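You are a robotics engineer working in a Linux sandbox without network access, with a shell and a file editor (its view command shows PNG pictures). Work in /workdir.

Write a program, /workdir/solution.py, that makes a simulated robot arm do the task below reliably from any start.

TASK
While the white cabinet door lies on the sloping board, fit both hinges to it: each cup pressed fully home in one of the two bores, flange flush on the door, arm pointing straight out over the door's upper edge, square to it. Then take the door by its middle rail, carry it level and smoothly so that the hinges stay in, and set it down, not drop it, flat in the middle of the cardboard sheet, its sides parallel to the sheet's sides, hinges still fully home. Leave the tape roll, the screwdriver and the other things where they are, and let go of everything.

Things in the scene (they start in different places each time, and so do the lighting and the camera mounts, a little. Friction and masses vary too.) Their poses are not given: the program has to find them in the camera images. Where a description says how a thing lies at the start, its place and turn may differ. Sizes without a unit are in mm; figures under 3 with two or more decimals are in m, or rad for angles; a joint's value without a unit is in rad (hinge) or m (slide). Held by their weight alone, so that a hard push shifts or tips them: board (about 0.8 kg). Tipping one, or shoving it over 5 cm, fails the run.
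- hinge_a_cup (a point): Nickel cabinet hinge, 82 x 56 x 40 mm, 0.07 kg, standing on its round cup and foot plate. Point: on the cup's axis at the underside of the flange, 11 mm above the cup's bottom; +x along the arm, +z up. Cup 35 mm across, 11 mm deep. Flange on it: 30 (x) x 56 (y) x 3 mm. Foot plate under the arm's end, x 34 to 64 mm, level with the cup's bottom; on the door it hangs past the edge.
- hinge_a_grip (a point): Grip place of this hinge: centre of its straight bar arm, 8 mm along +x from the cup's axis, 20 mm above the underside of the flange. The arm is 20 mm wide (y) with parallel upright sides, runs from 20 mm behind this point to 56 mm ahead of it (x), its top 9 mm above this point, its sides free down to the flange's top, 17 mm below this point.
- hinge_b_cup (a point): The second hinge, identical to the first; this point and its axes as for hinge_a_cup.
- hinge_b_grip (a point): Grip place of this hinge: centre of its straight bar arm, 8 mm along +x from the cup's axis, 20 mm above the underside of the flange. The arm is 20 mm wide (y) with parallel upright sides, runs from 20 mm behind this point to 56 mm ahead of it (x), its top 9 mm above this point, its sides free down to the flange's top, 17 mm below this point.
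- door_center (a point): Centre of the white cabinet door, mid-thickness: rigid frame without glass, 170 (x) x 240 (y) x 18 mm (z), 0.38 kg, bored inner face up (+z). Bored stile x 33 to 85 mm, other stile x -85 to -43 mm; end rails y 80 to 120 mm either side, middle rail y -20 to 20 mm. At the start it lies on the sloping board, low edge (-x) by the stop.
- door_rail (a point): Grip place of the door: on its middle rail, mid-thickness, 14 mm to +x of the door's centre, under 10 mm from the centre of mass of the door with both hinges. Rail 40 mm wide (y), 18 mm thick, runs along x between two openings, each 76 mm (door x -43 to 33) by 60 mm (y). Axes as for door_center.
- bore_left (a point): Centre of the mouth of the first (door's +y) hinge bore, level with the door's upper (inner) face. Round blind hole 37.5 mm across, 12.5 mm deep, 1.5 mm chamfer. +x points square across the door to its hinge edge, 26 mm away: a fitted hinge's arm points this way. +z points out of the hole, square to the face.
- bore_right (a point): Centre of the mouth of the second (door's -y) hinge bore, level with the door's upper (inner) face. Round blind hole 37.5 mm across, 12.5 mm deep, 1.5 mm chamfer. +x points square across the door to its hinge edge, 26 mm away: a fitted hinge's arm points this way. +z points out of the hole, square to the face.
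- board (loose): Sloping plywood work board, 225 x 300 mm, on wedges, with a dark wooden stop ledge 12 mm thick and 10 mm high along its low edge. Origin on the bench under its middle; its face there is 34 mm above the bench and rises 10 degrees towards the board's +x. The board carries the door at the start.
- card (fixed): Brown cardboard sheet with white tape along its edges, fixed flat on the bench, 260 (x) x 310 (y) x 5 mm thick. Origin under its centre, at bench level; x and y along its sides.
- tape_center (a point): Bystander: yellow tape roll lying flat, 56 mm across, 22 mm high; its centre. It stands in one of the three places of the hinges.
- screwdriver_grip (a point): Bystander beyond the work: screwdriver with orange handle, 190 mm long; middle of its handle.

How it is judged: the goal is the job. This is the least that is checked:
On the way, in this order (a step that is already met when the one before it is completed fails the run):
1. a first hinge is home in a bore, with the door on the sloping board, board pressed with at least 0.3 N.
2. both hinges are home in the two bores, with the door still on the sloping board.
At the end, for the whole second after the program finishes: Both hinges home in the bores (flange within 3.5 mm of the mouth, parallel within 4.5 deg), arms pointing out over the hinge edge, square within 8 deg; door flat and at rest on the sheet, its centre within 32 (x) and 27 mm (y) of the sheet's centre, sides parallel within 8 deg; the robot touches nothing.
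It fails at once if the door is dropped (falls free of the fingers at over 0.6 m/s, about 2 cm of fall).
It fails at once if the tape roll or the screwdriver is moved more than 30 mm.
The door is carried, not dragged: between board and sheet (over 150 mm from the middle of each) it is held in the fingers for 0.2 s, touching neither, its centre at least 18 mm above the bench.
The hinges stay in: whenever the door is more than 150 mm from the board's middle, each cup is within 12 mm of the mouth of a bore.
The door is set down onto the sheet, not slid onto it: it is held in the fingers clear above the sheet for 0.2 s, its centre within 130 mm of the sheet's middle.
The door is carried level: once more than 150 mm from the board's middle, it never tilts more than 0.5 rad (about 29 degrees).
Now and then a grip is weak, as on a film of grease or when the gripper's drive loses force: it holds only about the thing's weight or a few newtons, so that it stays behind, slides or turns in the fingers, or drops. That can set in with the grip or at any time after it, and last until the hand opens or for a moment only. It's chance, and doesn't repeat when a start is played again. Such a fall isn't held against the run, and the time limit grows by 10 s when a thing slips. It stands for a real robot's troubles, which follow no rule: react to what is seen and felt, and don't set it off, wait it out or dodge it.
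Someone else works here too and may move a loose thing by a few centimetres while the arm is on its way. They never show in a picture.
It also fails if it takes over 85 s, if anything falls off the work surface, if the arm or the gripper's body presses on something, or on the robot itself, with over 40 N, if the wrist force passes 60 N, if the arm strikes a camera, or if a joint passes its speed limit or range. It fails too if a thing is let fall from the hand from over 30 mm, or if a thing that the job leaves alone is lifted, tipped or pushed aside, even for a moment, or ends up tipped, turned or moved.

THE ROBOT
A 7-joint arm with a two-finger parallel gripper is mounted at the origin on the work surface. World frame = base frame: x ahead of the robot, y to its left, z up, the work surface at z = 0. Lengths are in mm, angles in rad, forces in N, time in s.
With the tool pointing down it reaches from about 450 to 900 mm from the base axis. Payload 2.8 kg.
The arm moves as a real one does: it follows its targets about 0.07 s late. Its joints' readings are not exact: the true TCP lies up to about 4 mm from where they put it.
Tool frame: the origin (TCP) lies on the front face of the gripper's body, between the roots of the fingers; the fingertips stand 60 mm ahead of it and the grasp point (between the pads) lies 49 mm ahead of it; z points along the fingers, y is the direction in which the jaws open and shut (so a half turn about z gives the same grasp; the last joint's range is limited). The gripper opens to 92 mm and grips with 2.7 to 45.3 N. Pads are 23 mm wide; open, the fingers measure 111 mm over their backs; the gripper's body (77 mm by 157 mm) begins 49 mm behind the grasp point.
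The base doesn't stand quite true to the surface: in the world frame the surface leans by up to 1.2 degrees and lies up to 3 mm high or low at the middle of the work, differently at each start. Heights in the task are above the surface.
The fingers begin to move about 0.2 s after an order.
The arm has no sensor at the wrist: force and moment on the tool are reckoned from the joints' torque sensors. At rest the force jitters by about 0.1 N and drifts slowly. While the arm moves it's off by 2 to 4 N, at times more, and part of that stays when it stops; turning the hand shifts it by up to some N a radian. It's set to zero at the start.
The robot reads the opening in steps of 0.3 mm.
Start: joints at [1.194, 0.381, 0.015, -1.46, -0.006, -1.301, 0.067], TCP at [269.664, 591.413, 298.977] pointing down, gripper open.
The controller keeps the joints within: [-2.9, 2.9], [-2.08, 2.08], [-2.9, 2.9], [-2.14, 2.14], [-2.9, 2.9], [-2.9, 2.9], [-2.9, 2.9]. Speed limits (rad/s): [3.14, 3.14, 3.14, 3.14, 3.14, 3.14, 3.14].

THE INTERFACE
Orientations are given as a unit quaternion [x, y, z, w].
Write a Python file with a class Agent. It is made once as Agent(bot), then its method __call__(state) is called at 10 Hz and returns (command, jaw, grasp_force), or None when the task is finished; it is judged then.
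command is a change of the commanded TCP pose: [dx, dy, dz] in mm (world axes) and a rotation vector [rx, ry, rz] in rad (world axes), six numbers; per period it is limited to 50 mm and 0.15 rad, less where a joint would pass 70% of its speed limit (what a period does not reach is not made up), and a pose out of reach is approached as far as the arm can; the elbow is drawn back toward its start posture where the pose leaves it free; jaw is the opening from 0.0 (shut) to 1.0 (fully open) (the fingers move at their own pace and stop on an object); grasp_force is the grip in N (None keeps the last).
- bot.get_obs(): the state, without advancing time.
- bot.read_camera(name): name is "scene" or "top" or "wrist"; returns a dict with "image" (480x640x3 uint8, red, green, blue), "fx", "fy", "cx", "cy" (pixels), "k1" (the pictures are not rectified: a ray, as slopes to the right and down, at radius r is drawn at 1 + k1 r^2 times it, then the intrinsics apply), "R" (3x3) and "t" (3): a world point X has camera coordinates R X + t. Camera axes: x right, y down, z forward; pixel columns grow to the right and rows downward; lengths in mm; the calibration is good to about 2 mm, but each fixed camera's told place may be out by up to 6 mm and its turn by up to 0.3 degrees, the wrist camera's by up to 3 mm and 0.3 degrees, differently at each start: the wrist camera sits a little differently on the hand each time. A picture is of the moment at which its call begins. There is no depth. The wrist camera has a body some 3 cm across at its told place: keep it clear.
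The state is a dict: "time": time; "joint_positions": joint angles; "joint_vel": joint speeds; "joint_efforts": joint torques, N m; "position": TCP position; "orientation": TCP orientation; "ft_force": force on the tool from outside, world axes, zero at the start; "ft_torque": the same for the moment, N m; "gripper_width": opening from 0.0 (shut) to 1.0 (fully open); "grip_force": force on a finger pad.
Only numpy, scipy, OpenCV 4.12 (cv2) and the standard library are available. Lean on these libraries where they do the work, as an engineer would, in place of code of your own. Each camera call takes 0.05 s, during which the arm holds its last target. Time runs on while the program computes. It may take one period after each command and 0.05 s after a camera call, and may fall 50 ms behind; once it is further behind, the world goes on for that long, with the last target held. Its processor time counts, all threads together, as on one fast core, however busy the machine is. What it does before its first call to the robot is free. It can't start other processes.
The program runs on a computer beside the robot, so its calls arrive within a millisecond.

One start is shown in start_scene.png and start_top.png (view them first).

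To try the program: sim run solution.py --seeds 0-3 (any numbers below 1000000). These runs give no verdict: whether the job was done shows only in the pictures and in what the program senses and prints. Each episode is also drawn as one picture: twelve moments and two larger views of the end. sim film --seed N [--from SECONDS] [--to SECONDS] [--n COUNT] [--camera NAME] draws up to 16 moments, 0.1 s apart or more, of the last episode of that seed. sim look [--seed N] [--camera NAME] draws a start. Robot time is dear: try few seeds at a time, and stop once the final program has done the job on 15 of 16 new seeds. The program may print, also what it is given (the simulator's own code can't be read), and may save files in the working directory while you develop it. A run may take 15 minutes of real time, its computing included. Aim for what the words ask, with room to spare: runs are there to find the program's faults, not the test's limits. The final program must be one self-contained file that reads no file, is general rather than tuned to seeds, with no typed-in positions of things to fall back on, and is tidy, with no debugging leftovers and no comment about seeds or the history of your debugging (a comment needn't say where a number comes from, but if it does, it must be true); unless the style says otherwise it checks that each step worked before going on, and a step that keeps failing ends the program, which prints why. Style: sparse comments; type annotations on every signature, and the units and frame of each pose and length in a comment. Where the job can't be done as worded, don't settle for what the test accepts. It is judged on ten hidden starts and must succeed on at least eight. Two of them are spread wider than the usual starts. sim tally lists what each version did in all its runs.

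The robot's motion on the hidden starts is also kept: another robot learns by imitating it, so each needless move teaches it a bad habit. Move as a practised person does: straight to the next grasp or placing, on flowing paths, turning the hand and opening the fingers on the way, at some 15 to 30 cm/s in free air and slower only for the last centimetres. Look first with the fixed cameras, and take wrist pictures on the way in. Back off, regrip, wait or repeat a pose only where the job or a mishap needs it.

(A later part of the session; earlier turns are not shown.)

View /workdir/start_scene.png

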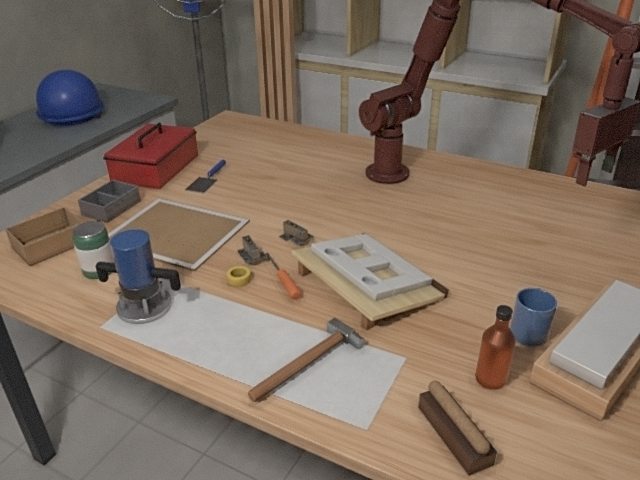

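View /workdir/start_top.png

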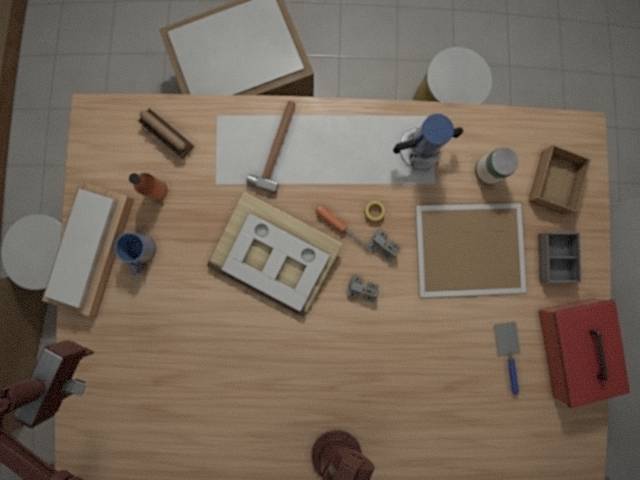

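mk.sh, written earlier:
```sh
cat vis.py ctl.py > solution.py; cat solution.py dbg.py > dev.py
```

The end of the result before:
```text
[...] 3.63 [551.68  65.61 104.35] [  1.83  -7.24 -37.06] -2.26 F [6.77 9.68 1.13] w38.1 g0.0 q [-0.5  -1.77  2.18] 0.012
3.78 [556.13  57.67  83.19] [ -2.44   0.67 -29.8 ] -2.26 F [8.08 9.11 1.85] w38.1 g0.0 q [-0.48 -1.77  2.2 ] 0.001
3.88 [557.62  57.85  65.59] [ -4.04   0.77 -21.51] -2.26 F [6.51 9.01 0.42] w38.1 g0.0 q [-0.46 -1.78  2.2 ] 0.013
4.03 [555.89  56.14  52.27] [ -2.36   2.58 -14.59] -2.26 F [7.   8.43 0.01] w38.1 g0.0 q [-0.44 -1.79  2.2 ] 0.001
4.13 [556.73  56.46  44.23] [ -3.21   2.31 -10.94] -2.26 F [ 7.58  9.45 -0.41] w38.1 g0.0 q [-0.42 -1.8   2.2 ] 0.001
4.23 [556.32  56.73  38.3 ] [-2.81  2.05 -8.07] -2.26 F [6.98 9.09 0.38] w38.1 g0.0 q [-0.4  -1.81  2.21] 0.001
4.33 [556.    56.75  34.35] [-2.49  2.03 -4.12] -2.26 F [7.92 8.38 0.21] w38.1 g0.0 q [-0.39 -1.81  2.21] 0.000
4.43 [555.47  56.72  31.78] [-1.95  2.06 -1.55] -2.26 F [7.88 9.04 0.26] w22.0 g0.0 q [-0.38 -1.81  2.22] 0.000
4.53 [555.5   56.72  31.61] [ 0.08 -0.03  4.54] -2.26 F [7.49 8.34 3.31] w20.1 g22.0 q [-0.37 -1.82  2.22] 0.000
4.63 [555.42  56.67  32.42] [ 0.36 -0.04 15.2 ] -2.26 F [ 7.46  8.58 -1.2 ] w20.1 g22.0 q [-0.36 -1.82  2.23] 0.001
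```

```bash
cd /workdir && cat > ed7.py <<'EOF'
exec(open('ed.py').read().split("edit('vis.py'")[0])
edit('ctl.py', [
("""        if fit.support < GOOD_FIT:
            middle, loose""", """        if fit.support < (FAIR_FIT if blurred else GOOD_FIT):
            middle, loose"""),
("""80, loose, NEAR_YAW))
            if fit.support < GOOD_FIT and not blurred:
                fit = best(fit, self.find_hinge(view, index, middle, 80, loose))
""", """80, loose, NEAR_YAW if blurred else ANY_YAW))
"""),
("blurred=np.linalg.norm(arm.stride[:2]) > 50 * PERIOD)", "blurred=arm.sideways_speed() > 50)"),
("np.linalg.norm(self.stride[:2]) < route.look_speed * PERIOD", "self.sideways_speed() < route.look_speed"),
("    def resting_force(", '''    def sideways_speed(self) -> float:
        """Of the target, mm/s, in the world's xy."""
        return float(np.linalg.norm(self.stride[:2])) / PERIOD

    def resting_force('''),
("""            if scene.door.count > 200:
                for index in range(2):
                    if scene.see_hinge(view, index) and""", """            if scene.door.count > 200 and arm.sideways_speed() < 120:
                for index in range(2):
                    if scene.see_hinge(view, index, blurred=True) and"""),
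("20, entry_speed=35, end_speed=7)\n        for retreat in (0, 50, 110):  # mm, along the hand's axis\n",
 "23, entry_speed=33, end_speed=7)\n        retreat = 0.0  # mm, along the hand's axis\n        for attempt in range(4):\n"),
("""            except Unseen:
                continue
""", """            except Unseen:
                retreat = min(retreat + 50, 110)
                continue
"""),
("""the cup is not home.")
""", """the cup is not home.")
            retreat = 16 * (attempt + 1)
"""),
])
EOF
python3 ed7.py; sh mk.sh; awk 'length>120{print FILENAME": "FNR": "length}' solution.py; grep -n "def insert_hinge" -A48 ctl.py
```

```text
644:    def insert_hinge(self, index: int) -> Steps:
645-        scene, arm, held = self.scene, self.arm, self.held
646-
647-        def goal() -> Array:  # hand pose, mm, world frame
648-            return scene.door.pose @ scene.bores[index] @ BORE_AIM @ inv(held.fit.pose)
649-
650-        def see_both() -> bool:
651-            view, hand = scene.picture(arm)
652-            if not held.see(view, hand, HINGE):
653-                raise Lost("the hinge is not where the fingers took it")
654-            scene.hinges[index] = Estimate(hand @ held.fit.pose, held.fit.cov, held.fit.support, held.fit.count)
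655-            return scene.see_door(view, index)
656-
657-        def look() -> bool:
658-            seen = see_both()
659-            sunk, turned = held.slip()
660-            just_lifted = np.linalg.norm((scene.hinges[index].pose - held.origin)[:3, 3]) < 50
661-            can_lean = not just_lifted and wrist_reach(goal()) > 415
662-            if sunk > (4 if just_lifted else 9) or turned > (0.35 if can_lean else 0.12):
663-                raise Mishap("the hinge slips in the fingers")
664-            return seen
665-
666-        over_other = scene.is_home(1 - index) and passes_near(held.origin, goal(), scene.hinges[1 - index].pose, 105)
667-        route = Route(40, scene.door.pose[2, 3] + (115 if over_other else 80), 23, entry_speed=33, end_speed=7)
668-        retreat = 0.0  # mm, along the hand's axis
669-        for attempt in range(4):
670-            if retreat:
671-                yield from arm.back_off(retreat)
672-                scene.door.cov = spread((3, 3, 2), (0.5, 0.5, 1.5))
673-                see_both()
674-                route = replace(route, rise=0, height=0)
675-            try:
676-                if not (yield from arm.travel(goal, route, look, self.feel)):
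677-                    yield from arm.press(3, 5, 6)
678-            except Unseen:
679-                retreat = min(retreat + 50, 110)
680-                continue
681-            see_both()
682-            if scene.is_home(index):
683-                yield from arm.release(HINGE_OPENING)
684-                self.held = None
685-                return
686-            print(f"At {arm.time:.1f} s the cup is not home.")
687-            retreat = 16 * (attempt + 1)
688-        raise Mishap("the cup does not go home")
689-
690-    def pick_door(self) -> Steps:
691-        scene, arm = self.scene, self.arm
692-
```

```bash
cd /workdir && sed -i 's/retreat = 16 \* (attempt + 1)/retreat = 20 * (attempt + 1)/' ctl.py && sh mk.sh && sim run solution.py --seeds 200-205 2>&1 | tee f1.txt; sim tally | tail -2
```

```text
seed 200: ran (26.72 s, 0.33 s of it while the program computed)
  peaks (forces smoothed over 0.04 s; joint_speed as a share of its limit): {'wrist_N': 11.8, 'joint_speed': 0.48}
  printed:
    At 7.2 s the cup is not home.
    Done: both hinges are home and the door lies on the sheet.
seed 201: ran (24.67 s, 0.28 s of it while the program computed)
  peaks (forces smoothed over 0.04 s; joint_speed as a share of its limit): {'wrist_N': 7.05, 'joint_speed': 0.74}
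  printed:
    Done: both hinges are home and the door lies on the sheet.
seed 202: ran (23.44 s, 0.64 s of it while the program computed)
  peaks (forces smoothed over 0.04 s; joint_speed as a share of its limit): {'wrist_N': 9.49, 'joint_speed': 0.62}
  printed:
    Done: both hinges are home and the door lies on the sheet.
seed 203: ran (26.57 s, 0.53 s of it while the program computed)
  peaks (forces smoothed over 0.04 s; joint_speed as a share of its limit): {'wrist_N': 7.48, 'joint_speed': 0.56}; upsets: ['hinge_a was moved 23 mm at 3.0 s']
  printed:
    Done: both hinges are home and the door lies on the sheet.
seed 204: ran (24.78 s, 0.53 s of it while the program computed)
  peaks (forces smoothed over 0.04 s; joint_speed as a share of its limit): {'wrist_N': 7.23, 'joint_speed': 0.55}
  printed:
    Done: both hinges are home and the door lies on the sheet.
seed 205: ran (23.89 s, 0.49 s of it while the program computed)
  peaks (forces smoothed over 0.04 s; joint_speed as a share of its limit): {'wrist_N': 17.91, 'joint_speed': 0.34}; upsets: ['hinge_a was moved 21 mm at 2.9 s']
  printed:
    At 13.4 s the cup is not home.
    Done: both hinges are home and the door lies on the sheet.
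seed 200 drawn, picture: /workdir/pics/film_55_200.png
seed 201 drawn, picture: /workdir/pics/film_55_201.png
seed 202 drawn, picture: /workdir/pics/film_55_202.png
seed 203 drawn, picture: /workdir/pics/film_55_203.png
seed 204 drawn, picture: /workdir/pics/film_55_204.png
seed 205 drawn, picture: /workdir/pics/film_55_205.png
6 run
version 12, dev.py: 2 runs, on seeds 8,127; peak wrist force 18 N, highest fall 1 mm, largest shift of a thing to be left alone 0 mm
version 13, solution.py as it stands: 6 runs, on seeds 200-205; peak wrist force 18 N, highest fall 1 mm, largest shift of a thing to be left alone 0 mm
```

```bash
cd /workdir && sim run dev.py --seeds 200 | tee f.txt; sim run dev.py --seeds 205 | tee -a f.txt; python3 g.py $(grep -o "tag [0-9_]*" f.txt | cut -c5-)
```

```text
seed 200: ran (25.87 s, 0.47 s of it while the program computed)
  peaks (forces smoothed over 0.04 s; joint_speed as a share of its limit): {'wrist_N': 28.81, 'joint_speed': 0.48}
  printed:
    Done: both hinges are home and the door lies on the sheet.
    tag 593_5729 maxcpu 0.074 door [ 3.4  0.1 18.9][-1.6  1.4 -0.3] toperr [4. 1.] [2. 1.] [2. 2.]
    hinges [-1.1 -0.  -0.7][ 0.2 -0.  -0.5] [-1.1  0.1  0.4][-0.3 -0.2 -0.7] seats [-0.4  0.6 -1.2] [0.4 0.3 1.7]
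seed 200 drawn, picture: /workdir/pics/film_56_200.png
1 run
seed 205: ran (23.91 s, 0.36 s of it while the program computed)
  peaks (forces smoothed over 0.04 s; joint_speed as a share of its limit): {'wrist_N': 15.39, 'joint_speed': 0.33}; upsets: ['hinge_a was moved 21 mm at 2.8 s']
  printed:
    At 13.3 s the cup is not home.
    Done: both hinges are home and the door lies on the sheet.
    tag 865_5708 maxcpu 0.059 door [-0.5  1.1  2.6][ 0.   0.2 -0.1] toperr [-2. -8.] [-3. -9.] [ -8. -29.]
    hinges [-1.1  0.4  0.1][0.4 0.1 0.1] [-1.1  0.5  0.1][-0.2  0.1 -0.1] seats [ 0.6 -0.2  0.7] [1.1 0.6 0.9]
seed 205 drawn, picture: /workdir/pics/film_57_205.png
1 run
593_5729 ['3.9', '4.2', '3.9', '5.0', '1.9', '4.8']
   pick_hinge [1.8 1.3] [0.7 1.8] [0.1 1. ] [0.1 0.5] maxF 2.9
   insert_hinge [0.5 0.2] [0.  0.7] [-0.3  1.5] [0.6 0.5] maxF 6.7
   pick_hinge [-1.5  1.9] [-0.8  0.5] [ 0.1 -0.2] [ 0.5 -0.6] maxF 1.6
   insert_hinge [1.  0.2] [1.  0.1] [1.  0.1] [1.  0.1] maxF 10.6
   pick_door [ 50.5 -70.4] [0.8 0.6] [0.8 0.3] [0.9 0.1] maxF 3.7
865_5708 ['4.0', '3.8', '2.7', '4.8', '1.9', '4.8']
   pick_hinge [-0. -1.] [ 0.5 -1. ] [ 0.4 -0.7] [ 0.1 -0.6] maxF 2.4
   insert_hinge [ 2.2 -0.1] [ 1.7 -0.4] [ 1.3 -0. ] [ 1.4 -0.1] maxF 12.5
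   pick_hinge [0.7 0.7] [1.1 0.5] [1.5 0.8] [1.6 0.8] maxF 1.5
   insert_hinge [ 1.5 -0.8] [ 1.6 -0.5] [1.6 0.3] [1.7 0.8] maxF 10.5
   pick_door [ 50.7 -71. ] [1.  0.8] [0.8 0.3] [ 0.7 -0.1] maxF 3.1
```

```bash
cd /workdir && grep -v held d/r_593_5729.txt | grep -v False| cut -c1-110; python3 show.py 593_5729 log 23.2 25.0; python3 show.py 593_5729 0 2;  grep -v held d/r_865_5708.txt | grep -v False | cut -c1-110 | head -42;  python3 k.py 865_5708 11.6 15.6 | cut -c1-90; python3 show.py 865_5708 log 12.6 15.8
```

View /workdir/v.png

```text
  0.57 pick_hinge
  1.67  pic 2 door True [522.83 242.46  48.64] [ -0.6  -12.4  -12.93] 0.8 328
  2.92  pic 3 hinge True [580.6  -55.32  14.95] [  1.05  -1.8  -74.04] 0.55 149
  3.17  pic 4 hinge True [581.   -55.38  13.87] [  0.79  -0.87 -74.96] 0.59 258
  3.42  pic 5 hinge True [580.93 -54.58  13.31] [  0.59  -0.79 -75.08] 0.5 256
  3.67  pic 6 hinge True [580.16 -51.68  12.48] [  0.44  -0.75 -74.92] 0.82 230
  4.42 insert_hinge
  5.82  pic 9 door True [524.08 244.42  48.44] [ -0.47 -11.96 -12.91] 0.75 103
  6.07  pic 10 door True [524.79 245.18  47.43] [ -0.48 -11.97 -12.93] 0.61 238
  6.32  pic 11 door True [525.08 244.79  43.11] [ -1.02 -10.96 -13.93] 0.68 248
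  6.57  pic 12 door True [524.06 243.79  41.01] [ -1.27 -10.61 -13.69] 0.82 211
  8.32  pic 13 door True [523.84 243.78  40.58] [ -1.31 -10.47 -13.62] 0.86 165
  8.67 pick_hinge
 10.97  pic 14 hinge True [716.71   4.49  15.89] [  0.17  -1.62 157.44] 0.63 184
 11.22  pic 15 hinge True [717.05   4.23  14.65] [ -0.06  -1.26 157.41] 0.86 210
 11.47  pic 16 hinge True [716.79   3.84  14.14] [ -0.12  -1.09 157.14] 0.9 237
 11.72  pic 17 hinge True [716.54   4.37  13.91] [ -0.16  -0.93 156.86] 0.93 240
 11.97  pic 18 hinge True [716.54   4.82  14.02] [ -0.25  -0.91 156.63] 0.93 220
 12.62 insert_hinge
 14.57  pic 22 door True [523.18 244.27  41.03] [ -1.4  -10.44 -13.67] 0.84 153
 15.12  pic 23 door True [524.44 246.33  41.37] [ -1.06 -10.44 -14.89] 0.64 173
 15.47  pic 24 door True [523.23 245.58  40.29] [ -1.52  -9.99 -14.3 ] 0.84 132
 15.72  pic 25 door True [522.91 245.13  40.49] [ -1.44  -9.86 -14.14] 0.57 108
 15.97  pic 26 door True [522.57 245.01  40.46] [ -1.48  -9.68 -13.84] 0.81 131
 16.22  pic 27 door True [522.57 244.78  40.59] [ -1.48  -9.64 -13.83] 0.81 125
 17.27  pic 28 door True [522.54 244.72  40.69] [ -1.48  -9.6  -13.83] 0.87 105
 17.62 pick_door
 17.82  pic 29 door True [522.37 244.29  40.72] [ -1.47  -9.55 -13.72] 0.84 109
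 18.07  pic 30 door True [522.38 245.02  41.84] [ -1.5   -9.54 -13.46] 0.91 145
 18.32  pic 31 door True [521.1  245.08  41.08] [ -1.51  -9.53 -13.41] 0.56 236
 18.57  pic 32 door True [522.17 244.83  39.91] [ -1.51  -9.85 -13.3 ] 0.77 258
 18.57  pic 32 hinge True [592.58 301.1   58.69] [ -1.41  -9.87 -13.34] 0.59 207
 18.57  pic 32 hinge True [560.62 163.78  59.24] [ -1.56  -9.84 -13.61] 0.54 231
 18.82  pic 33 door True [523.4  243.8   39.13] [ -1.83 -10.22 -13.15] 0.78 226
 18.82  pic 33 hinge True [593.45 299.39  58.18] [ -1.78 -10.36 -13.23] 0.62 197
 18.82  pic 33 hinge True [561.39 163.3   58.17] [ -2.08 -10.52 -13.87] 0.79 215
 19.57 place_door
 24.42  pic 37 door True [ 382.52 -350.01   14.24] [ 0.19 -1.08 -6.23] 0.94 282
 24.42  pic 37 hinge True [ 447.49 -286.76   23.96] [ 0.38 -1.12 -6.77] 0.9 207
 24.42  pic 37 hinge True [ 432.29 -425.81   24.35] [-0.17 -1.24 -6.92] 0.85 219
23.27 [ 396.51 -350.12   31.  ] [  1.4   -1.04 -13.91] -0.11 F [ 0.56  0.25 -5.15] w40.0 g45.0 q [-0.34 -1.9  -0.77] 0.000
23.37 [ 399.79 -351.25   23.17] [ -1.5    0.21 -10.57] -0.11 F [-0.25  1.27 -2.58] w40.0 g45.0 q [-0.33 -1.89 -0.77] 0.014
23.52 [ 401.08 -352.42   19.38] [-2.79  1.39 -6.78] -0.11 F [-1.91  4.12 10.51] w40.0 g45.5 q [-0.32 -1.9  -0.77] 0.000
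23.62 [ 401.23 -352.46   18.92] [-2.94  1.42 -6.32] -0.11 F [-5.6   9.   27.53] w40.0 g45.5 q [-0.31 -1.9  -0.77] 0.001
23.72 [ 401.21 -352.47   18.93] [-2.92  1.43 -6.33] -0.11 F [-5.51  8.4  27.49] w40.0 g45.6 q [-0.31 -1.9  -0.77] 0.000
23.82 [ 402.72 -351.93   15.8 ] [-4.51  0.75  1.15] -0.11 F [1.36 1.92 4.89] w55.5 g3.1 q [-0.3  -1.9  -0.77] 0.000
23.92 [ 403.06 -348.58   16.18] [-5.04 -3.01 12.66] -0.11 F [0.83 3.   2.35] w63.0 g1.2 q [-0.29 -1.9  -0.76] 0.000
24.02 [ 400.24 -351.07   20.91] [-2.5  -1.07 24.17] -0.11 F [ 0.9  -0.31 -0.88] w63.8 g0.0 q [-0.29 -1.9  -0.76] 0.000
24.12 [ 396.94 -350.89   33.12] [ 0.52 -1.81 28.2 ] -0.11 F [ 0.99  1.04 -0.3 ] w64.1 g0.0 q [-0.3  -1.9  -0.75] 0.000
24.22 [ 397.12 -352.29   50.  ] [ 0.14 -0.82 23.2 ] -0.11 F [-0.26 -0.3  -0.78] w64.1 g0.0 q [-0.3  -1.89 -0.73] 0.000
24.32 [ 397.28 -352.82   65.13] [-0.09 -0.44 12.42] -0.11 F [ 0.76 -0.98 -0.88] w64.1 g0.0 q [-0.3  -1.88 -0.72] 0.000
24.42 [ 397.81 -352.74   74.87] [-0.63 -0.52  2.68] -0.11 F [-0.19  0.34 -0.47] w64.1 g0.0 q [-0.3  -1.88 -0.72] 0.029
  0.46 pick_hinge
  2.06  pic 2 door True [584.41 154.85  39.49] [  0.63 -10.48   2.09] 0.95 381
  2.61  pic 3 hinge True [584.48 -88.58  10.19] [ 0.27 -0.41 19.56] 0.85 198
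  2.96  pic 4 hinge True [584.05 -87.51  10.79] [-0.01 -0.11 18.95] 0.86 215
  3.21  pic 5 hinge True [584.03 -87.11  10.74] [-0.09  0.01 18.73] 0.92 244
  3.46  pic 6 hinge True [583.96 -86.49  10.58] [-0.05 -0.   18.75] 0.95 250
  3.71  pic 7 hinge True [583.71 -86.02  10.27] [ 0.04  0.09 18.78] 0.92 226
  4.46 insert_hinge
  5.31  pic 9 door True [583.84 157.37  39.37] [  0.44 -10.87   2.15] 0.75 306
  5.76  pic 10 door True [583.84 157.35  39.2 ] [  0.38 -10.92   2.23] 0.83 251
  6.01  pic 11 door True [583.81 157.59  39.52] [  0.39 -10.99   2.22] 0.9 286
  6.26  pic 12 door True [583.9  157.01  39.52] [  0.42 -11.     2.19] 0.92 226
  6.51  pic 13 door True [584.04 156.66  39.67] [  0.41 -10.98   2.1 ] 0.9 197
  7.86  pic 14 door True [584.15 156.72  39.92] [  0.39 -10.95   2.02] 0.92 161
  8.21 pick_hinge
  9.51  pic 15 hinge True [ 461.53 -110.76    7.82] [ 0.12 -0.55  7.47] 0.82 143
  9.76  pic 16 hinge True [ 461.44 -109.46    8.91] [-0.33 -0.02  6.65] 0.83 205
 10.01  pic 17 hinge True [ 461.75 -108.24    9.03] [-0.2   0.11  6.4 ] 0.86 241
 10.26  pic 18 hinge True [ 462.26 -107.59    9.38] [-0.03  0.15  6.52] 0.95 228
 10.91 insert_hinge
 11.76  pic 20 door True [584.35 156.97  40.56] [  0.38 -10.93   2.1 ] 0.91 171
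 12.01  pic 21 door True [584.02 157.35  39.8 ] [  0.36 -10.95   2.15] 0.93 289
 12.26  pic 22 door True [584.01 157.35  39.51] [  0.35 -10.95   2.16] 0.85 197
 12.51  pic 23 door True [584.04 157.25  39.6 ] [  0.36 -10.94   2.21] 0.61 158
 12.76  pic 24 door True [584.13 157.04  39.57] [  0.37 -10.93   2.23] 0.87 125
 13.31  pic 25 door True [584.23 157.09  39.93] [  0.38 -10.93   2.23] 0.9 109
 13.76  pic 26 door True [584.64 156.94  40.38] [  0.6  -10.81   2.63] 0.88 120
 13.91  pic 27 door True [584.47 156.88  40.07] [  0.65 -10.6    2.53] 0.85 125
 14.16  pic 28 door True [584.28 156.79  39.99] [  0.73 -10.43   2.53] 0.9 122
 15.31  pic 29 door True [584.5  156.98  40.15] [  0.76 -10.26   2.53] 0.9 100
 15.66 pick_door
 15.86  pic 30 door True [584.4  156.92  40.02] [  0.8  -10.15   2.49] 0.86 100
 16.11  pic 31 door True [584.12 157.23  40.49] [  0.68 -10.04   2.55] 0.95 149
 16.36  pic 32 door True [583.16 156.87  39.02] [  0.58 -10.17   2.61] 0.88 191
 16.61  pic 33 door True [583.99 156.99  39.01] [  0.45 -10.79   2.62] 0.97 254
 16.61  pic 33 hinge True [637.76 229.43  59.28] [  0.54 -10.83   2.73] 0.91 207
 16.61  pic 33 hinge True [643.85  89.91  59.58] [  0.35 -10.87   2.43] 0.89 231
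 16.86  pic 34 door True [584.19 156.75  38.81] [  0.39 -11.04   2.63] 0.95 222
 16.86  pic 34 hinge True [638.07 229.16  59.16] [  0.7  -10.98   2.73] 0.9 197
 16.86  pic 34 hinge True [644.21  89.55  59.37] [  0.22 -10.98   2.46] 0.79 215
 17.61 place_door
 22.46  pic 38 door True [ 493.74 -314.52   13.02] [ 0.26 -0.32  2.23] 0.97 273
11.66 cmd [18.3 22.5  3.2] add [0. 0. 0.] err [11.  15.7  4.9] qd [ 0.29  0.    0.14  0.24
11.76 cmd [18.5 22.8  1. ] add [0. 0. 0.] err [11.7 16.2  0.9] qd [ 0.29  0.11  0.16  0.26
11.91 cmd [18.5 22.7  0.5] add [0. 0. 0.] err [11.7 15.8 -0.7] qd [ 0.23  0.18 -0.01  0.22
12.01 cmd [18.4 22.9 -0.4] add [0. 0. 0.] err [12.4 19.  -1.1] qd [ 0.25  0.21  0.25  0.29
12.16 cmd [18.3 22.3 -1.6] add [0. 0. 0.] err [11.5 16.1 -1.3] qd [ 0.21  0.23 -0.03  0.26
12.26 cmd [14.9 17.8 -3.4] add [0. 0. 0.] err [11.9 19.6 -2.4] qd [ 0.23  0.26  0.21  0.32
12.41 cmd [10.6 12.  -5.1] add [0. 0. 0.] err [ 9.3 11.9 -2.9] qd [ 0.06  0.23  0.06  0.22
12.51 cmd [ 5.5  5.1 -6.7] add [0. 0. 0.] err [ 6.9 10.7 -4.1] qd [ 0.16  0.22  0.07  0.18
12.66 cmd [ 1.   0.3 -4.2] add [0. 0. 0.] err [ 3.   2.7 -4.6] qd [ 0.    0.15  0.03  0.06
12.76 cmd [ 0.7 -0.1 -3.3] add [0. 0. 0.] err [ 0.5  0.5 -2.8] qd [ 0.    0.08  0.03 -0.  
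12.91 cmd [ 0.7 -0.  -3.2] add [0. 0. 0.] err [-0.4 -1.2 -2.2] qd [-0.03  0.04  0.02 -0.  
13.01 cmd [ 0.7  0.  -3.2] add [0. 0. 0.] err [-1.  -0.9 -2.7] qd [-0.03  0.05  0.03 -0.  
13.11 cmd [ 0.6  0.  -3.2] add [0. 0. 0.] err [-1.7 -0.7 -3. ] qd [-0.03  0.04  0.03 -0.  
13.21 cmd [ 0.6  0.  -2.8] add [0. 0. 0.] err [-2.  -0.5 -3.2] qd [-0.03  0.05  0.02 -0.01
13.31 cmd [-0.6 -0.   2.9] add [0. 0. 0.] err [-1.9 -0.3 -4.4] qd [-0.02  0.02  0.02 -0.02
13.46 cmd [-1.4 -0.   6.9] add [0. 0. 0.] err [-2.2 -0.   2. ] qd [-0.01  0.    0.01  0.01
13.56 cmd [-1.4 -0.   6.9] add [0. 0. 0.] err [-2.   0.4  6.7] qd [-0.01 -0.1   0.    0.  
13.66 cmd [-0.6 -0.   2.9] add [0. 0. 0.] err [-1.6  1.2  6.7] qd [-0.   -0.12  0.01  0.  
13.76 cmd [ 0.4  0.  -0.4] add [0. 0. 0.] err [-0.8  1.3  3.7] qd [ 0.   -0.07  0.01 -0.  
13.91 cmd [ 1.3 -0.2 -2.1] add [0. 0. 0.] err [0.1 0.3 0.9] qd [-0.01  0.    0.02  0.01 -0
14.06 cmd [ 0.7 -0.  -3.4] add [0. 0. 0.] err [ 0.2 -0.7 -1.9] qd [-0.06  0.01  0.05  0.04
14.16 cmd [ 0.7 -0.1 -3.5] add [-0.  0. -0.] err [-0.6 -0.  -3.9] qd [-0.04  0.05  0.03 -0
14.31 cmd [ 0.6 -0.  -3.3] add [-0.1  0.  -0. ] err [-0.8  1.  -3.3] qd [-0.03  0.06  0.02
14.41 cmd [ 0.7  0.  -3.3] add [-0.1  0.  -0. ] err [-0.8  1.  -2.7] qd [-0.02  0.06  0.02
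14.51 cmd [ 0.6  0.  -3.1] add [-0.1  0.  -0. ] err [-1.   0.7 -2.5] qd [-0.02  0.05  0.02
14.61 cmd [ 0.4  0.  -2.3] add [-0.1  0.  -0. ] err [-1.1  0.2 -2.4] qd [-0.    0.05  0.01
14.71 cmd [ 0.3  0.  -1.5] add [-0.1  0.  -0. ] err [-1.1 -0.7 -1.9] qd [-0.    0.03  0.01
14.81 cmd [ 0.2  0.  -1.1] add [-0.1  0.  -0. ] err [-1.4 -0.9 -1.5] qd [-0.01  0.02  0.02
14.91 cmd [ 0.1  0.  -0.6] add [-0.1  0.  -0. ] err [-1.4 -0.8 -1.1] qd [-0.01  0.02  0.01
15.01 cmd [ 0.1  0.  -0.6] add [-0.1  0.  -0. ] err [-1.4 -0.8 -0.7] qd [-0.01  0.01  0.01
15.11 cmd [ 0.1  0.  -0.6] add [-0.1  0.  -0. ] err [-1.4 -0.8 -0.7] qd [-0.01  0.01  0.01
15.21 cmd [ 0.1  0.  -0.6] add [-0.1  0.  -0. ] err [-1.4 -0.6 -1. ] qd [-0.01  0.    0.01
15.31 cmd [0. 0. 0.] add [-0.1  0.  -0. ] err [-1.4 -0.6 -1.5] qd [-0.01 -0.    0.01 -0.  
15.46 cmd [0. 0. 0.] add [-0.1  0.  -0. ] err [-1.4 -0.6 -1.5] qd [-0.    0.    0.01 -0.  
15.56 cmd [0. 0. 0.] add [-0.1  0.  -0. ] err [-1.4 -0.6 -1.4] qd [-0.01 -0.    0.01 -0.  
12.66 [639.36  86.8  110.63] [ 4.14  3.   -8.75] 0.04 F [-1.26 -1.12  2.14] w20.1 g22.0 q [-0.12 -1.75  0.15] 0.001
12.76 [643.06  89.28 104.66] [ 1.17  0.42 -6.03] 0.04 F [-1.36 -0.33  1.12] w20.1 g22.0 q [-0.12 -1.75  0.16] 0.017
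12.91 [644.73  90.96 100.81] [ 0.18 -1.28 -5.44] 0.04 F [-1.07 -1.16  0.73] w20.1 g22.0 q [-0.11 -1.75  0.16] 0.001
13.01 [646.07  90.61  98.08] [-0.51 -0.94 -5.94] 0.04 F [-1.8  -0.81  0.48] w20.1 g22.0 q [-0.11 -1.75  0.16] 0.000
13.11 [647.44  90.39  95.23] [-1.24 -0.7  -6.3 ] 0.04 F [-1.94 -1.18  1.3 ] w20.1 g22.0 q [-0.11 -1.75  0.16] 0.000
13.21 [648.47  90.24  92.22] [-1.72 -0.54 -6.1 ] 0.04 F [-1.59 -1.08  0.81] w20.1 g22.0 q [-0.1  -1.75  0.16] 0.002
13.31 [648.83  90.06  90.54] [-2.65 -0.37 -1.55] 0.04 F [-6.46 -0.74  7.73] w20.1 g22.0 q [-0.1  -1.75  0.16] 0.012
13.46 [648.54  89.72  87.03] [-3.74 -0.07  8.9 ] 0.04 F [-1.39 -0.67  1.22] w20.1 g22.0 q [-0.1  -1.75  0.16] 0.001
13.56 [646.75  89.16  89.22] [-3.34  0.45 13.64] 0.04 F [-1.18 -0.39 -0.44] w20.1 g22.0 q [-0.1  -1.75  0.16] 0.000
13.66 [644.98  88.39  96.12] [-2.15  1.21  9.62] 0.04 F [-1.37 -1.26  0.26] w20.1 g22.0 q [-0.1  -1.75  0.16] 0.000
13.76 [643.62  88.26 102.08] [-0.36  1.38  3.27] 0.04 F [-0.83 -0.88  0.36] w20.1 g22.0 q [-0.1  -1.75  0.17] 0.020
13.91 [643.22  89.34 104.44] [ 1.2  0.3 -1.2] 0.05 F [-1.39 -1.96 -0.29] w20.1 g22.0 q [-0.1  -1.75  0.17] 0.016
14.06 [644.49  90.21 105.17] [ 0.54 -0.58 -5.29] 0.04 F [-1.75 -2.39 -0.14] w20.1 g22.0 q [-0.09 -1.75  0.16] 0.000
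14.16 [645.83  89.61 103.82] [-0.22 -0.06 -7.43] 0.04 F [-1.28 -2.86 -0.26] w20.1 g22.0 q [-0.09 -1.75  0.16] 0.015
14.31 [646.7   88.52  99.71] [-0.46  1.01 -6.67] 0.04 F [-0.61 -0.2   0.32] w20.1 g22.0 q [-0.09 -1.75  0.16] 0.000
14.41 [647.19  88.55  95.79] [-0.32  1.   -6.02] 0.04 F [-1.42 -1.    0.62] w20.1 g22.0 q [-0.08 -1.75  0.16] 0.000
14.51 [648.    88.86  92.31] [-0.54  0.71 -5.6 ] 0.04 F [-2.05 -1.92  1.2 ] w20.1 g22.0 q [-0.08 -1.75  0.16] 0.000
14.61 [648.68  89.34  89.15] [-0.77  0.25 -4.7 ] 0.04 F [-2.37 -1.77  0.35] w20.1 g22.0 q [-0.08 -1.75  0.16] 0.001
14.71 [649.13  90.35  86.38] [-0.92 -0.75 -3.46] 0.04 F [-3.57 -2.27  1.75] w20.1 g22.0 q [-0.08 -1.75  0.16] 0.001
14.81 [649.71  90.52  84.44] [-1.28 -0.91 -2.63] 0.04 F [-3.74 -2.83  1.19] w20.1 g22.0 q [-0.08 -1.75  0.16] 0.001
14.91 [650.01  90.42  82.98] [-1.47 -0.8  -1.73] 0.04 F [-3.74 -2.31  1.87] w20.1 g22.0 q [-0.07 -1.75  0.16] 0.001
15.01 [650.13  90.49  82.01] [-1.47 -0.87 -1.35] 0.04 F [-3.5  -1.32  1.32] w20.1 g22.0 q [-0.07 -1.75  0.16] 0.000
15.11 [650.23  90.45  81.43] [-1.46 -0.82 -1.36] 0.04 F [-3.11 -1.57  0.75] w20.1 g22.0 q [-0.07 -1.75  0.16] 0.001
15.21 [650.34  90.26  81.11] [-1.46 -0.62 -1.62] 0.04 F [-3.98 -1.26  3.53] w20.1 g22.0 q [-0.07 -1.75  0.16] 0.000
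15.31 [650.41  90.25  81.02] [-1.53 -0.61 -1.53] 0.04 F [-5.56 -0.85  6.56] w20.1 g22.0 q [-0.07 -1.75  0.16] 0.018
15.46 [650.43  90.24  80.98] [-1.55 -0.6  -1.49] 0.04 F [-6.95 -0.72  8.64] w20.1 g22.0 q [-0.07 -1.75  0.16] 0.000
15.56 [650.43  90.29  80.94] [-1.55 -0.65 -1.45] 0.04 F [-7.89 -0.48  9.79] w20.1 g22.0 q [-0.07 -1.75  0.16] 0.001
15.66 [650.84  89.7   79.9 ] [-2.81 -0.12  4.04] 0.04 F [-2.81 -0.91  1.08] w33.5 g0.0 q [-0.07 -1.75  0.16] 0.002
15.76 [649.83  89.11  79.78] [-3.95  0.34 15.42] 0.04 F [-1.32 -0.76  1.1 ] w37.6 g0.0 q [-0.07 -1.75  0.16] 0.000
```

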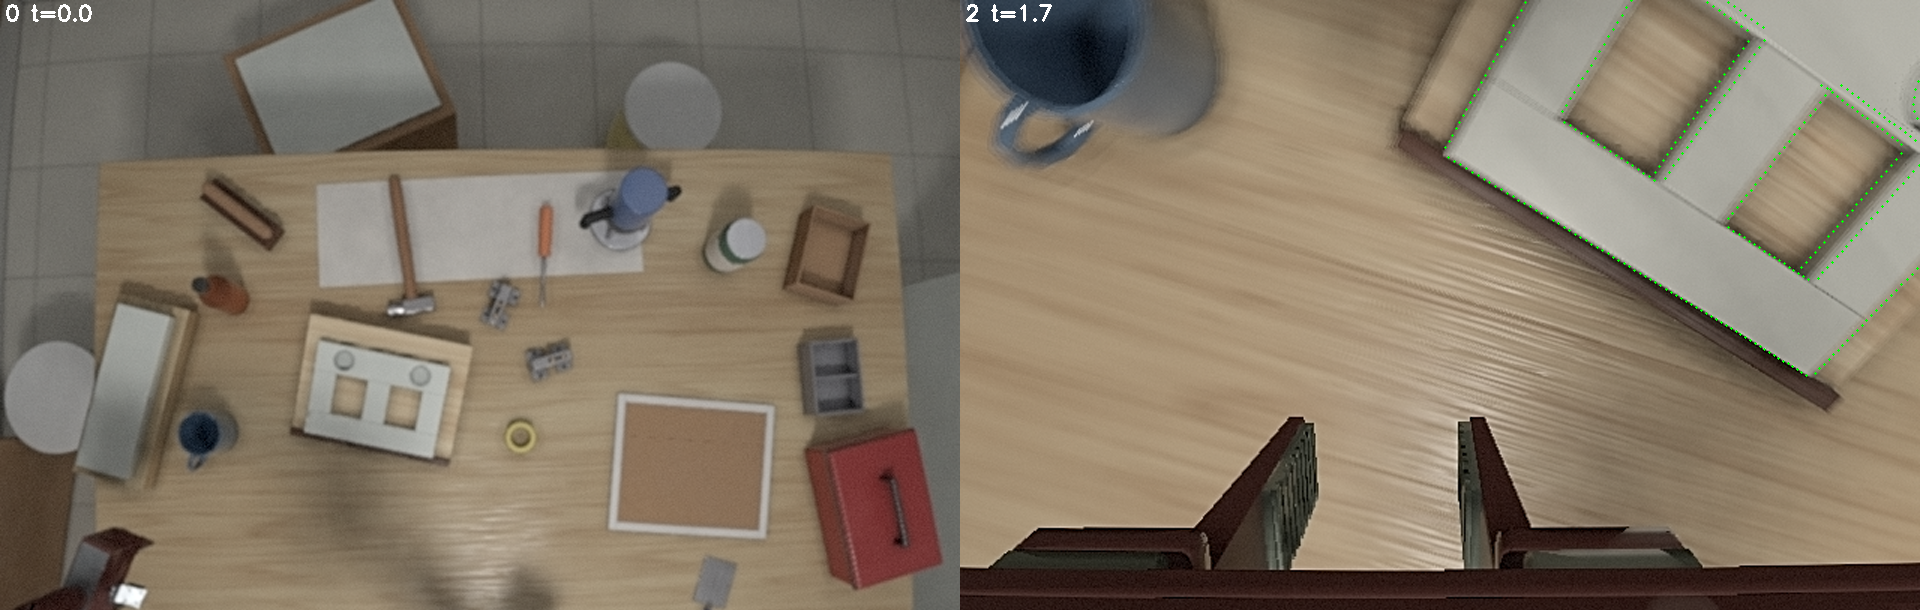

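```bash
cd /workdir && cat > ed8.py <<'EOF'
exec(open('ed.py').read().split("edit('vis.py'")[0])
edit('ctl.py', [
# chamfer
("    look_speed: float", "    chamfer: float = np.inf  # mm before the goal: an earlier touch steers the hand instead of stopping it\n    look_speed: float"),
("        shift, drift = np.zeros(6), np.zeros(6)\n        t, looked, seen, waited, rest = 0.0, -9.0, -9.0, 0, self.resting_force()\n",
 "        shift, drift, give = np.zeros((3, 6))  # world frame, mm and rad\n        t, looked, seen, waited, touches, rest = 0.0, -9.0, -9.0, 0, 0, self.resting_force()\n"),
("""            elif self.push(rest) > 6:
                return True
""", """            elif self.push(rest) > 4 and touches < 3 and (inv(goal()) @ self.hand)[2, 3] > route.chamfer:
                sideways = self.forces[-1] - rest - self.push(rest) * self.hand[:3, 2]
                give += limited(np.r_[0.4 * sideways, 0, 0, 0], 0.8, 0)
                pace, touches = 0.0, touches + 1
            elif self.push(rest) > 6:
                return True
"""),
("path.progress(t) * shift, left", "path.progress(t) * shift + give, left"),
("""        route = Route(40, scene.door.pose[2, 3] + (115 if over_other else 80), 23, entry_speed=33, end_speed=7)
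""", """        height = scene.door.pose[2, 3] + (115 if over_other else 80)  # mm, world z
        route = Route(40, height, 23, entry_speed=33, end_speed=7, chamfer=5)
"""),
("pose((-0.8, 0, 1.5))", "pose((-1.0, 0, 1.5))"),
# bench
("BOARD_RIM = rect(-111, 111, -150, 150, 0, ANY, 8)[:, :3]  # mm, board frame\n",
 "BOARD_RIM = rect(-111, 111, -150, 150, 0, ANY, 8)[:, :3]  # mm, board frame\nBOARD_FEET = np.array([(x, y, 0.0) for x in (-80, 80) for y in (-110, 110)])  # mm, board frame\n"),
("        self.bench_known = False\n", "        self.footings: dict[str, Array] = {}  # mm, world frame: points of the bench under each thing\n"),
("        self.board = self.door.pose @ inv(DOOR_ON_BENCH)  # mm, world frame, as if the door were centred on it\n", ""),
("        self.shaft = apply(handle, SHAFT) if score > 0.25 else np.empty((0, 3))  # mm, world frame\n",
 """        self.overhangs = apply(self.door.pose @ inv(DOOR_ON_BENCH), BOARD_RIM)  # mm, world frame
        if score > 0.25:
            self.overhangs = np.vstack([self.overhangs, apply(handle, SHAFT)])
"""),
("apply(inv(hinge), np.vstack([apply(self.top_error(), self.shaft), apply(self.board, BOARD_RIM)]))", "apply(inv(hinge) @ self.top_error(), self.overhangs)"),
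("""        if not self.bench_known and fit.count > WHOLE_DOOR:
            self.learn_bench()
""", ""),
('''    def learn_bench(self) -> None:
        """The door on its board tells the height and lean of the work surface."""
        self.board = self.door.pose @ inv(DOOR_ON_BENCH)
        self.bench, self.bench_known = self.board.copy(), True
        for hinge in self.hinges:
            if hinge.count == 0:
                hinge.pose = self.flat(hinge.pose, 11)
''', '''    def learn_bench(self, thing: str, points: Array) -> None:
        """Fit the work surface to points (mm, world) under the things as they first stood."""
        self.footings.setdefault(thing, points)
        x, y, z = np.vstack(list(self.footings.values())).T
        rows = np.vstack([np.c_[np.ones_like(x), x - REACH_X, y] / 1.5, np.diag([1 / 3, 1 / 0.012, 1 / 0.012])])
        height, along_x, along_y = np.linalg.lstsq(rows, np.r_[z / 1.5, 0, 0, 0], rcond=None)[0]
        self.bench = pose((REACH_X, 0, height), (along_y, -along_x, 0))
'''),
("            self.bench[2, 3] += 0.7 * ((inv(self.bench) @ fit.pose)[2, 3] - 11)\n", ""),
("WHOLE_DOOR = 240  # edge samples in sight for a sure fit of the door's lean\n", ""),
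("not scene.bench_known and scene.in_view(arm, DOOR, scene.door.pose) > WHOLE_DOOR + 40", "scene.door.count == 0 and scene.in_view(arm, DOOR, scene.door.pose) > 280"),
("""            if door_shows:
                scene.see_door(view)
""", """            if door_shows and scene.see_door(view):
                scene.door.cov = spread((1.5, 1.5, 3), (0.6, 0.6, 0.4))  # a glimpse in passing
"""),
("        self.held = Held(hinge, arm.hand, 20)\n", "        self.held = Held(hinge, arm.hand, 20)\n        scene.learn_bench(f\"hinge {index}\", apply(hinge, np.array([[0, 0, -11]])))\n"),
("        self.held = Held(scene.door.pose, arm.hand, 40)\n", "        self.held = Held(scene.door.pose, arm.hand, 40)\n        scene.learn_bench(\"door\", apply(scene.door.pose @ inv(DOOR_ON_BENCH), BOARD_FEET))\n"),
])
EOF
python3 ed8.py; sh mk.sh; awk 'length>120{print FILENAME": "FNR": "length}' solution.py; cat > bn.py <<'EOF'
from dv import *
import solution as S, glob
for f in glob.glob('d/r_*.pkl')+glob.glob('old/r_*.pkl'):
    d=pickle.load(open(f,'rb'));ph='';sc=S.Scene.__new__(S.Scene);sc.footings={};H=D=None;n=0
    for l in d['txt']:
        w=l.split()
        if w[1]=='pic':
            if w[4]=='True':
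                T=[e for e in d['pics'][int(w[2])]['ev'] if e[0]==w[3]][-1][2]
                if w[3]=='hinge':H=T
                if w[3]=='door':D=T
        elif w[1]=='insert_hinge': sc.learn_bench(str((H[:2,3]/60).round()) if len(sc.footings)<2 else list(sc.footings)[0],S.apply(H,np.array([[0,0,-11]])))
        elif w[1]=='place_door': sc.learn_bench('door',S.apply(D@S.inv(S.DOOR_ON_BENCH),S.BOARD_FEET))
    if 'door' in sc.footings:
        o=S.inv(sc.bench)@D;print(f,round(o[2,3]-14,1),np.degrees(S.to_vector(o,0)[3:5]).round(1))
EOF
python3 bn.py
```

```text
d/r_486_5656.pkl -0.3 [0.3 0.1]
d/r_312_5802.pkl -0.0 [0.1 0.3]
d/r_649_5704.pkl -0.9 [0.5 0.1]
d/r_598_5942.pkl 1.9 [0.1 0.3]
d/r_631_5855.pkl -1.4 [0.3 0.1]
d/r_593_5729.pkl 1.3 [ 0.3 -0.4]
d/r_865_5708.pkl 0.1 [0.4 0.3]
d/r_721_5812.pkl -0.7 [ 0.4 -0.1]
d/r_515_5903.pkl 0.9 [ 0.5 -0.1]
d/r_720_5574.pkl -0.1 [0.4 0.1]
d/r_794_5760.pkl 0.4 [0.  0.3]
old/r_570_5839.pkl 1.8 [1.  1.2]
old/r_312_5802.pkl -0.0 [0.2 0.3]
old/r_426_5864.pkl -1.0 [0.4 0.5]
old/r_649_5704.pkl -1.2 [0.5 0.2]
old/r_661_5871.pkl -0.1 [0.2 0.9]
old/r_535_5819.pkl 26.2 [-5.7 -9.6]
old/r_759_5887.pkl -2.8 [0.2 0.9]
old/r_597_5798.pkl -1.6 [0.4 0. ]
old/r_720_5794.pkl 26.5 [ -2.5 -10. ]
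```

```bash
cd /workdir && sim run dev.py --seeds 200 | tee f.txt; sim run dev.py --seeds 205 | tee -a f.txt; python3 g.py $(grep -o "tag [0-9_]*" f.txt | cut -c5-); python3 show.py 865_5708 log 12.5 14.6;  python3 show.py 593_5729 log 6.3 8.6; grep door d/r_593_5729.txt | head -10
```

```text
seed 200: ran (26.4 s, 0.35 s of it while the program computed)
  peaks (forces smoothed over 0.04 s; joint_speed as a share of its limit): {'wrist_N': 10.08, 'joint_speed': 0.48}
  printed:
    Done: both hinges are home and the door lies on the sheet.
    tag 593_5729 maxcpu 0.083 door [0.1 0.4 1.1][ 0.4 -0.1  0.2] toperr [4. 1.] [ 2. -0.] [5. 0.]
    hinges [-1.   0.5 -0.4][ 0.4  0.  -0.3] [-1.   0.7  0.3][-0.2  0.1 -0.6] seats [ 0.1  0.5 -0.9] [0.  0.1 1.1]
seed 200 drawn, picture: /workdir/pics/film_58_200.png
1 run
seed 205: ran (22.84 s, 0.29 s of it while the program computed)
  peaks (forces smoothed over 0.04 s; joint_speed as a share of its limit): {'wrist_N': 9.93, 'joint_speed': 0.34}; upsets: ['hinge_a was moved 21 mm at 2.7 s']
  printed:
    Done: both hinges are home and the door lies on the sheet.
    tag 865_5708 maxcpu 0.041 door [-0.4 -0.2 -0.4][ 0.4  0.3 -0.2] toperr [-2. -8.] [-4. -8.] [ -7. -29.]
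    hinges [-1.1 -0.6  0.2][0.5 0.  0.2] [-0.9 -0.6  0.2][-0.2  0.2 -0. ] seats [ 0.6 -0.1  0.8] [ 0.5 -0.1  0.5]
seed 205 drawn, picture: /workdir/pics/film_59_205.png
1 run
593_5729 ['3.8', '4.1', '4.0', '5.1', '1.9', '5.4']
   pick_hinge [2.1 1.3] [0.8 1.8] [0.2 0.9] [0.1 0.5] maxF 2.5
   insert_hinge [ 2.2 -0.9] [ 1.8 -0.2] [1.4 0.3] [0.8 0.3] maxF 4.2
   pick_hinge [-3.2  0.9] [-2.   0.6] [-1.3  0.1] [-1.   0.1] maxF 2.2
   insert_hinge [ 1.7 -0.8] [ 1.5 -0.7] [ 1.3 -0.5] [ 1. -0.] maxF 10.2
   pick_door [ 49.3 -70.4] [0.9 0.2] [0.8 0. ] [0.9 0. ] maxF 3.7
865_5708 ['4.0', '3.8', '2.7', '3.4', '1.9', '5.2']
   pick_hinge [-0.2 -1. ] [ 0.4 -1.1] [ 0.4 -0.7] [ 0.2 -0.5] maxF 2.0
   insert_hinge [ 1.7 -0.2] [ 1.5 -0.6] [ 1.3 -0.8] [ 1.6 -0.1] maxF 11.8
   pick_hinge [1.6 0.8] [2.2 1.1] [1.6 0.8] [1.4 0.7] maxF 2.2
   insert_hinge [2.8 0.6] [2.7 0.3] [1.7 0. ] [ 1.4 -0.1] maxF 9.7
   pick_door [ 51.  -69.7] [0.6 0.9] [0.6 0.3] [ 0.7 -0.4] maxF 3.0
12.59 [639.08  86.61 110.75] [ 4.02  3.26 -8.79] 0.04 F [-2.1  -1.66  0.45] w20.1 g22.0 q [-0.12 -1.75  0.16] 0.000
12.69 [642.81  89.17 104.75] [ 0.97  0.6  -5.99] 0.04 F [-1.81  0.2   0.8 ] w20.1 g22.0 q [-0.12 -1.75  0.16] 0.017
12.84 [644.41  91.03 100.87] [ 0.02 -1.3  -5.33] 0.04 F [-0.79 -1.6   1.07] w20.1 g22.0 q [-0.11 -1.75  0.17] 0.000
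12.94 [645.74  90.76  98.21] [-0.66 -1.03 -5.91] 0.04 F [-0.59 -1.38  1.05] w20.1 g22.0 q [-0.11 -1.75  0.17] 0.000
13.04 [647.08  90.6   95.4 ] [-1.36 -0.86 -6.3 ] 0.04 F [-1.61 -0.96  0.22] w20.1 g22.0 q [-0.11 -1.75  0.17] 0.000
13.14 [648.12  90.33  92.36] [-1.85 -0.59 -6.06] 0.04 F [-1.32 -1.35  1.51] w20.1 g22.0 q [-0.11 -1.75  0.17] 0.002
13.24 [647.54  89.86  88.66] [-0.88 -0.11 -4.34] 0.04 F [-2.52 -1.23  0.91] w20.1 g22.0 q [-0.1  -1.75  0.17] 0.000
13.34 [647.86  89.83  85.58] [-0.95 -0.07 -2.56] 0.04 F [-2.31 -0.97  1.23] w20.1 g22.0 q [-0.1  -1.76  0.17] 0.000
13.44 [648.18  89.77  83.77] [-1.06 -0.   -1.81] 0.04 F [-2.83 -0.54  1.8 ] w20.1 g22.0 q [-0.1  -1.76  0.17] 0.000
13.54 [648.43  89.74  82.59] [-1.27  0.02 -0.82] 0.04 F [-2.32 -0.44  0.09] w20.1 g22.0 q [-0.1  -1.76  0.17] 0.001
13.64 [648.56  89.73  81.88] [-1.28  0.03 -0.7 ] 0.04 F [-2.68 -0.82  0.5 ] w20.1 g22.0 q [-0.1  -1.76  0.17] 0.001
13.74 [648.61  89.74  81.55] [-1.21  0.03 -0.95] 0.04 F [-2.82 -0.75  0.47] w20.1 g22.0 q [-0.09 -1.76  0.17] 0.000
13.84 [648.73  89.73  81.26] [-1.22  0.04 -1.25] 0.04 F [-4.01 -1.55  3.28] w20.1 g22.0 q [-0.09 -1.76  0.17] 0.000
13.94 [648.79  89.69  81.15] [-1.28  0.08 -1.14] 0.04 F [-5.36 -1.67  5.75] w20.1 g22.0 q [-0.09 -1.76  0.17] 0.017
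14.09 [648.85  89.74  81.07] [-1.34  0.03 -1.06] 0.04 F [-6.97 -1.82  8.13] w20.1 g22.0 q [-0.09 -1.76  0.17] 0.001
14.19 [648.89  89.74  81.01] [-1.37  0.03 -1.  ] 0.04 F [-7.5  -2.28  8.93] w20.1 g22.0 q [-0.09 -1.76  0.17] 0.000
14.29 [649.75  89.77  80.33] [-3.14 -0.    4.13] 0.04 F [-1.51 -0.95  0.53] w33.5 g0.0 q [-0.09 -1.76  0.18] 0.002
14.39 [648.67  89.66  80.26] [-4.34  0.08 15.44] 0.04 F [-1.52 -1.34  0.59] w37.6 g0.0 q [-0.09 -1.76  0.18] 0.000
14.49 [646.07  88.82  86.01] [-5.04  1.43 23.96] 0.04 F [-1.95 -1.06  0.34] w37.8 g0.0 q [-0.09 -1.76  0.18] 0.016
6.35 [590.92 292.89 119.93] [  2.56   5.44 -13.56] -0.23 F [ 1.38 -1.   -0.78] w20.1 g22.0 q [-0.   -1.72  0.92] 0.001
6.45 [593.   297.43 111.41] [  0.87   0.5  -10.3 ] -0.23 F [ 0.39  0.03 -0.43] w20.1 g22.0 q [-0.   -1.72  0.92] 0.019
6.60 [593.05 300.89 105.15] [ 1.39 -3.16 -8.08] -0.23 F [ 0.8   0.17 -0.32] w20.1 g22.0 q [-0.01 -1.72  0.92] 0.000
6.70 [594.23 299.37 100.83] [ 0.85 -1.74 -7.31] -0.23 F [ 0.54 -0.77 -1.49] w20.1 g22.0 q [-0.01 -1.71  0.92] 0.000
6.80 [596.28 296.43  97.09] [-0.54  1.13 -6.92] -0.23 F [-0.46  0.12 -1.29] w20.1 g22.0 q [-0.01 -1.71  0.92] 0.000
6.90 [597.27 295.96  93.8 ] [-0.9   1.56 -6.69] -0.23 F [ 0.83  1.01 -0.86] w20.1 g22.0 q [-0.02 -1.71  0.92] 0.000
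7.00 [597.61 296.68  90.55] [-0.77  0.8  -5.7 ] -0.23 F [ 1.2  -0.5  -0.28] w20.1 g22.0 q [-0.02 -1.71  0.92] 0.000
7.10 [597.95 297.19  87.84] [-0.78  0.27 -4.55] -0.23 F [ 1.22 -0.14 -0.75] w20.1 g22.0 q [-0.02 -1.71  0.92] 0.000
7.20 [598.16 297.51  85.83] [-0.76 -0.07 -3.6 ] -0.23 F [-0.1   0.48 -1.13] w20.1 g22.0 q [-0.02 -1.71  0.92] 0.000
7.30 [598.28 297.69  84.41] [-0.77 -0.26 -2.75] -0.23 F [-0.25  0.07 -0.05] w20.1 g22.0 q [-0.02 -1.71  0.92] 0.000
7.40 [598.29 297.76  83.43] [-0.66 -0.35 -2.36] -0.23 F [ 0.36 -0.58  0.31] w20.1 g22.0 q [-0.03 -1.71  0.92] 0.000
7.50 [598.28 297.66  82.78] [-0.53 -0.27 -2.29] -0.23 F [ 0.25 -0.06  0.14] w20.1 g22.0 q [-0.03 -1.71  0.92] 0.000
7.60 [598.25 297.62  82.07] [-0.38 -0.24 -2.17] -0.23 F [ 0.87 -0.4  -0.47] w20.1 g22.0 q [-0.03 -1.71  0.92] 0.000
7.70 [598.35 297.47  81.41] [-0.36 -0.11 -2.1 ] -0.23 F [ 0.92 -0.57 -0.05] w20.1 g22.0 q [-0.03 -1.71  0.91] 0.000
7.80 [598.33 297.4   80.71] [-0.23 -0.06 -1.98] -0.23 F [ 1.04 -0.74 -0.46] w20.1 g22.0 q [-0.03 -1.71  0.91] 0.000
7.90 [598.52 297.39  80.17] [-0.29 -0.08 -2.03] -0.23 F [ 1.07 -0.34 -0.33] w20.1 g22.0 q [-0.04 -1.71  0.91] 0.000
8.00 [598.78 297.45  79.66] [-0.44 -0.16 -2.11] -0.23 F [ 0.62  0.17 -0.95] w20.1 g22.0 q [-0.04 -1.71  0.91] 0.000
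8.10 [599.09 297.54  79.64] [-0.75 -0.25 -2.09] -0.23 F [-0.18 -0.06  2.4 ] w20.1 g22.0 q [-0.04 -1.71  0.91] 0.021
8.25 [599.38 297.65  79.68] [-1.04 -0.36 -2.13] -0.23 F [-0.61 -0.2   3.39] w20.1 g22.0 q [-0.04 -1.71  0.91] 0.000
8.35 [599.34 297.71  79.63] [-1.   -0.42 -2.08] -0.23 F [-0.81 -0.06  4.09] w20.1 g22.0 q [-0.04 -1.71  0.91] 0.000
8.45 [599.4  297.68  78.89] [-1.95 -0.24  3.11] -0.23 F [2.22 0.14 0.52] w33.5 g0.0 q [-0.04 -1.71  0.91] 0.000
8.55 [598.68 297.47  78.92] [-3.49  0.38 14.31] -0.23 F [ 1.94 -0.26  0.21] w37.6 g0.0 q [-0.05 -1.71  0.91] 0.000
  1.55  pic 2 door True [522.9  242.34  47.97] [ -0.6  -12.02 -12.94] 0.76 329
  4.60  pic 7 door False [522.9  242.34  47.97] [ -0.6  -12.02 -12.94] 0.76 329
  5.15  pic 8 door False [522.9  242.34  47.97] [ -0.6  -12.02 -12.94] 0.76 329
  5.70  pic 9 door True [523.96 244.69  46.76] [ -0.62 -11.93 -13.1 ] 0.69 99
  5.95  pic 10 door True [523.96 244.55  44.93] [ -0.5  -11.92 -13.02] 0.64 230
  6.20  pic 11 door True [523.74 243.98  41.96] [ -1.35 -11.72 -12.84] 0.71 239
  6.45  pic 12 door True [523.01 243.25  39.77] [ -1.53 -11.44 -12.85] 0.84 203
  8.10  pic 13 door True [522.96 242.93  39.66] [ -1.59 -11.2  -13.01] 0.88 159
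 12.75  pic 20 door False [522.96 242.93  39.66] [ -1.59 -11.2  -13.01] 0.88 159
 13.30  pic 21 door False [522.96 242.93  39.66] [ -1.59 -11.2  -13.01] 0.88 159
```

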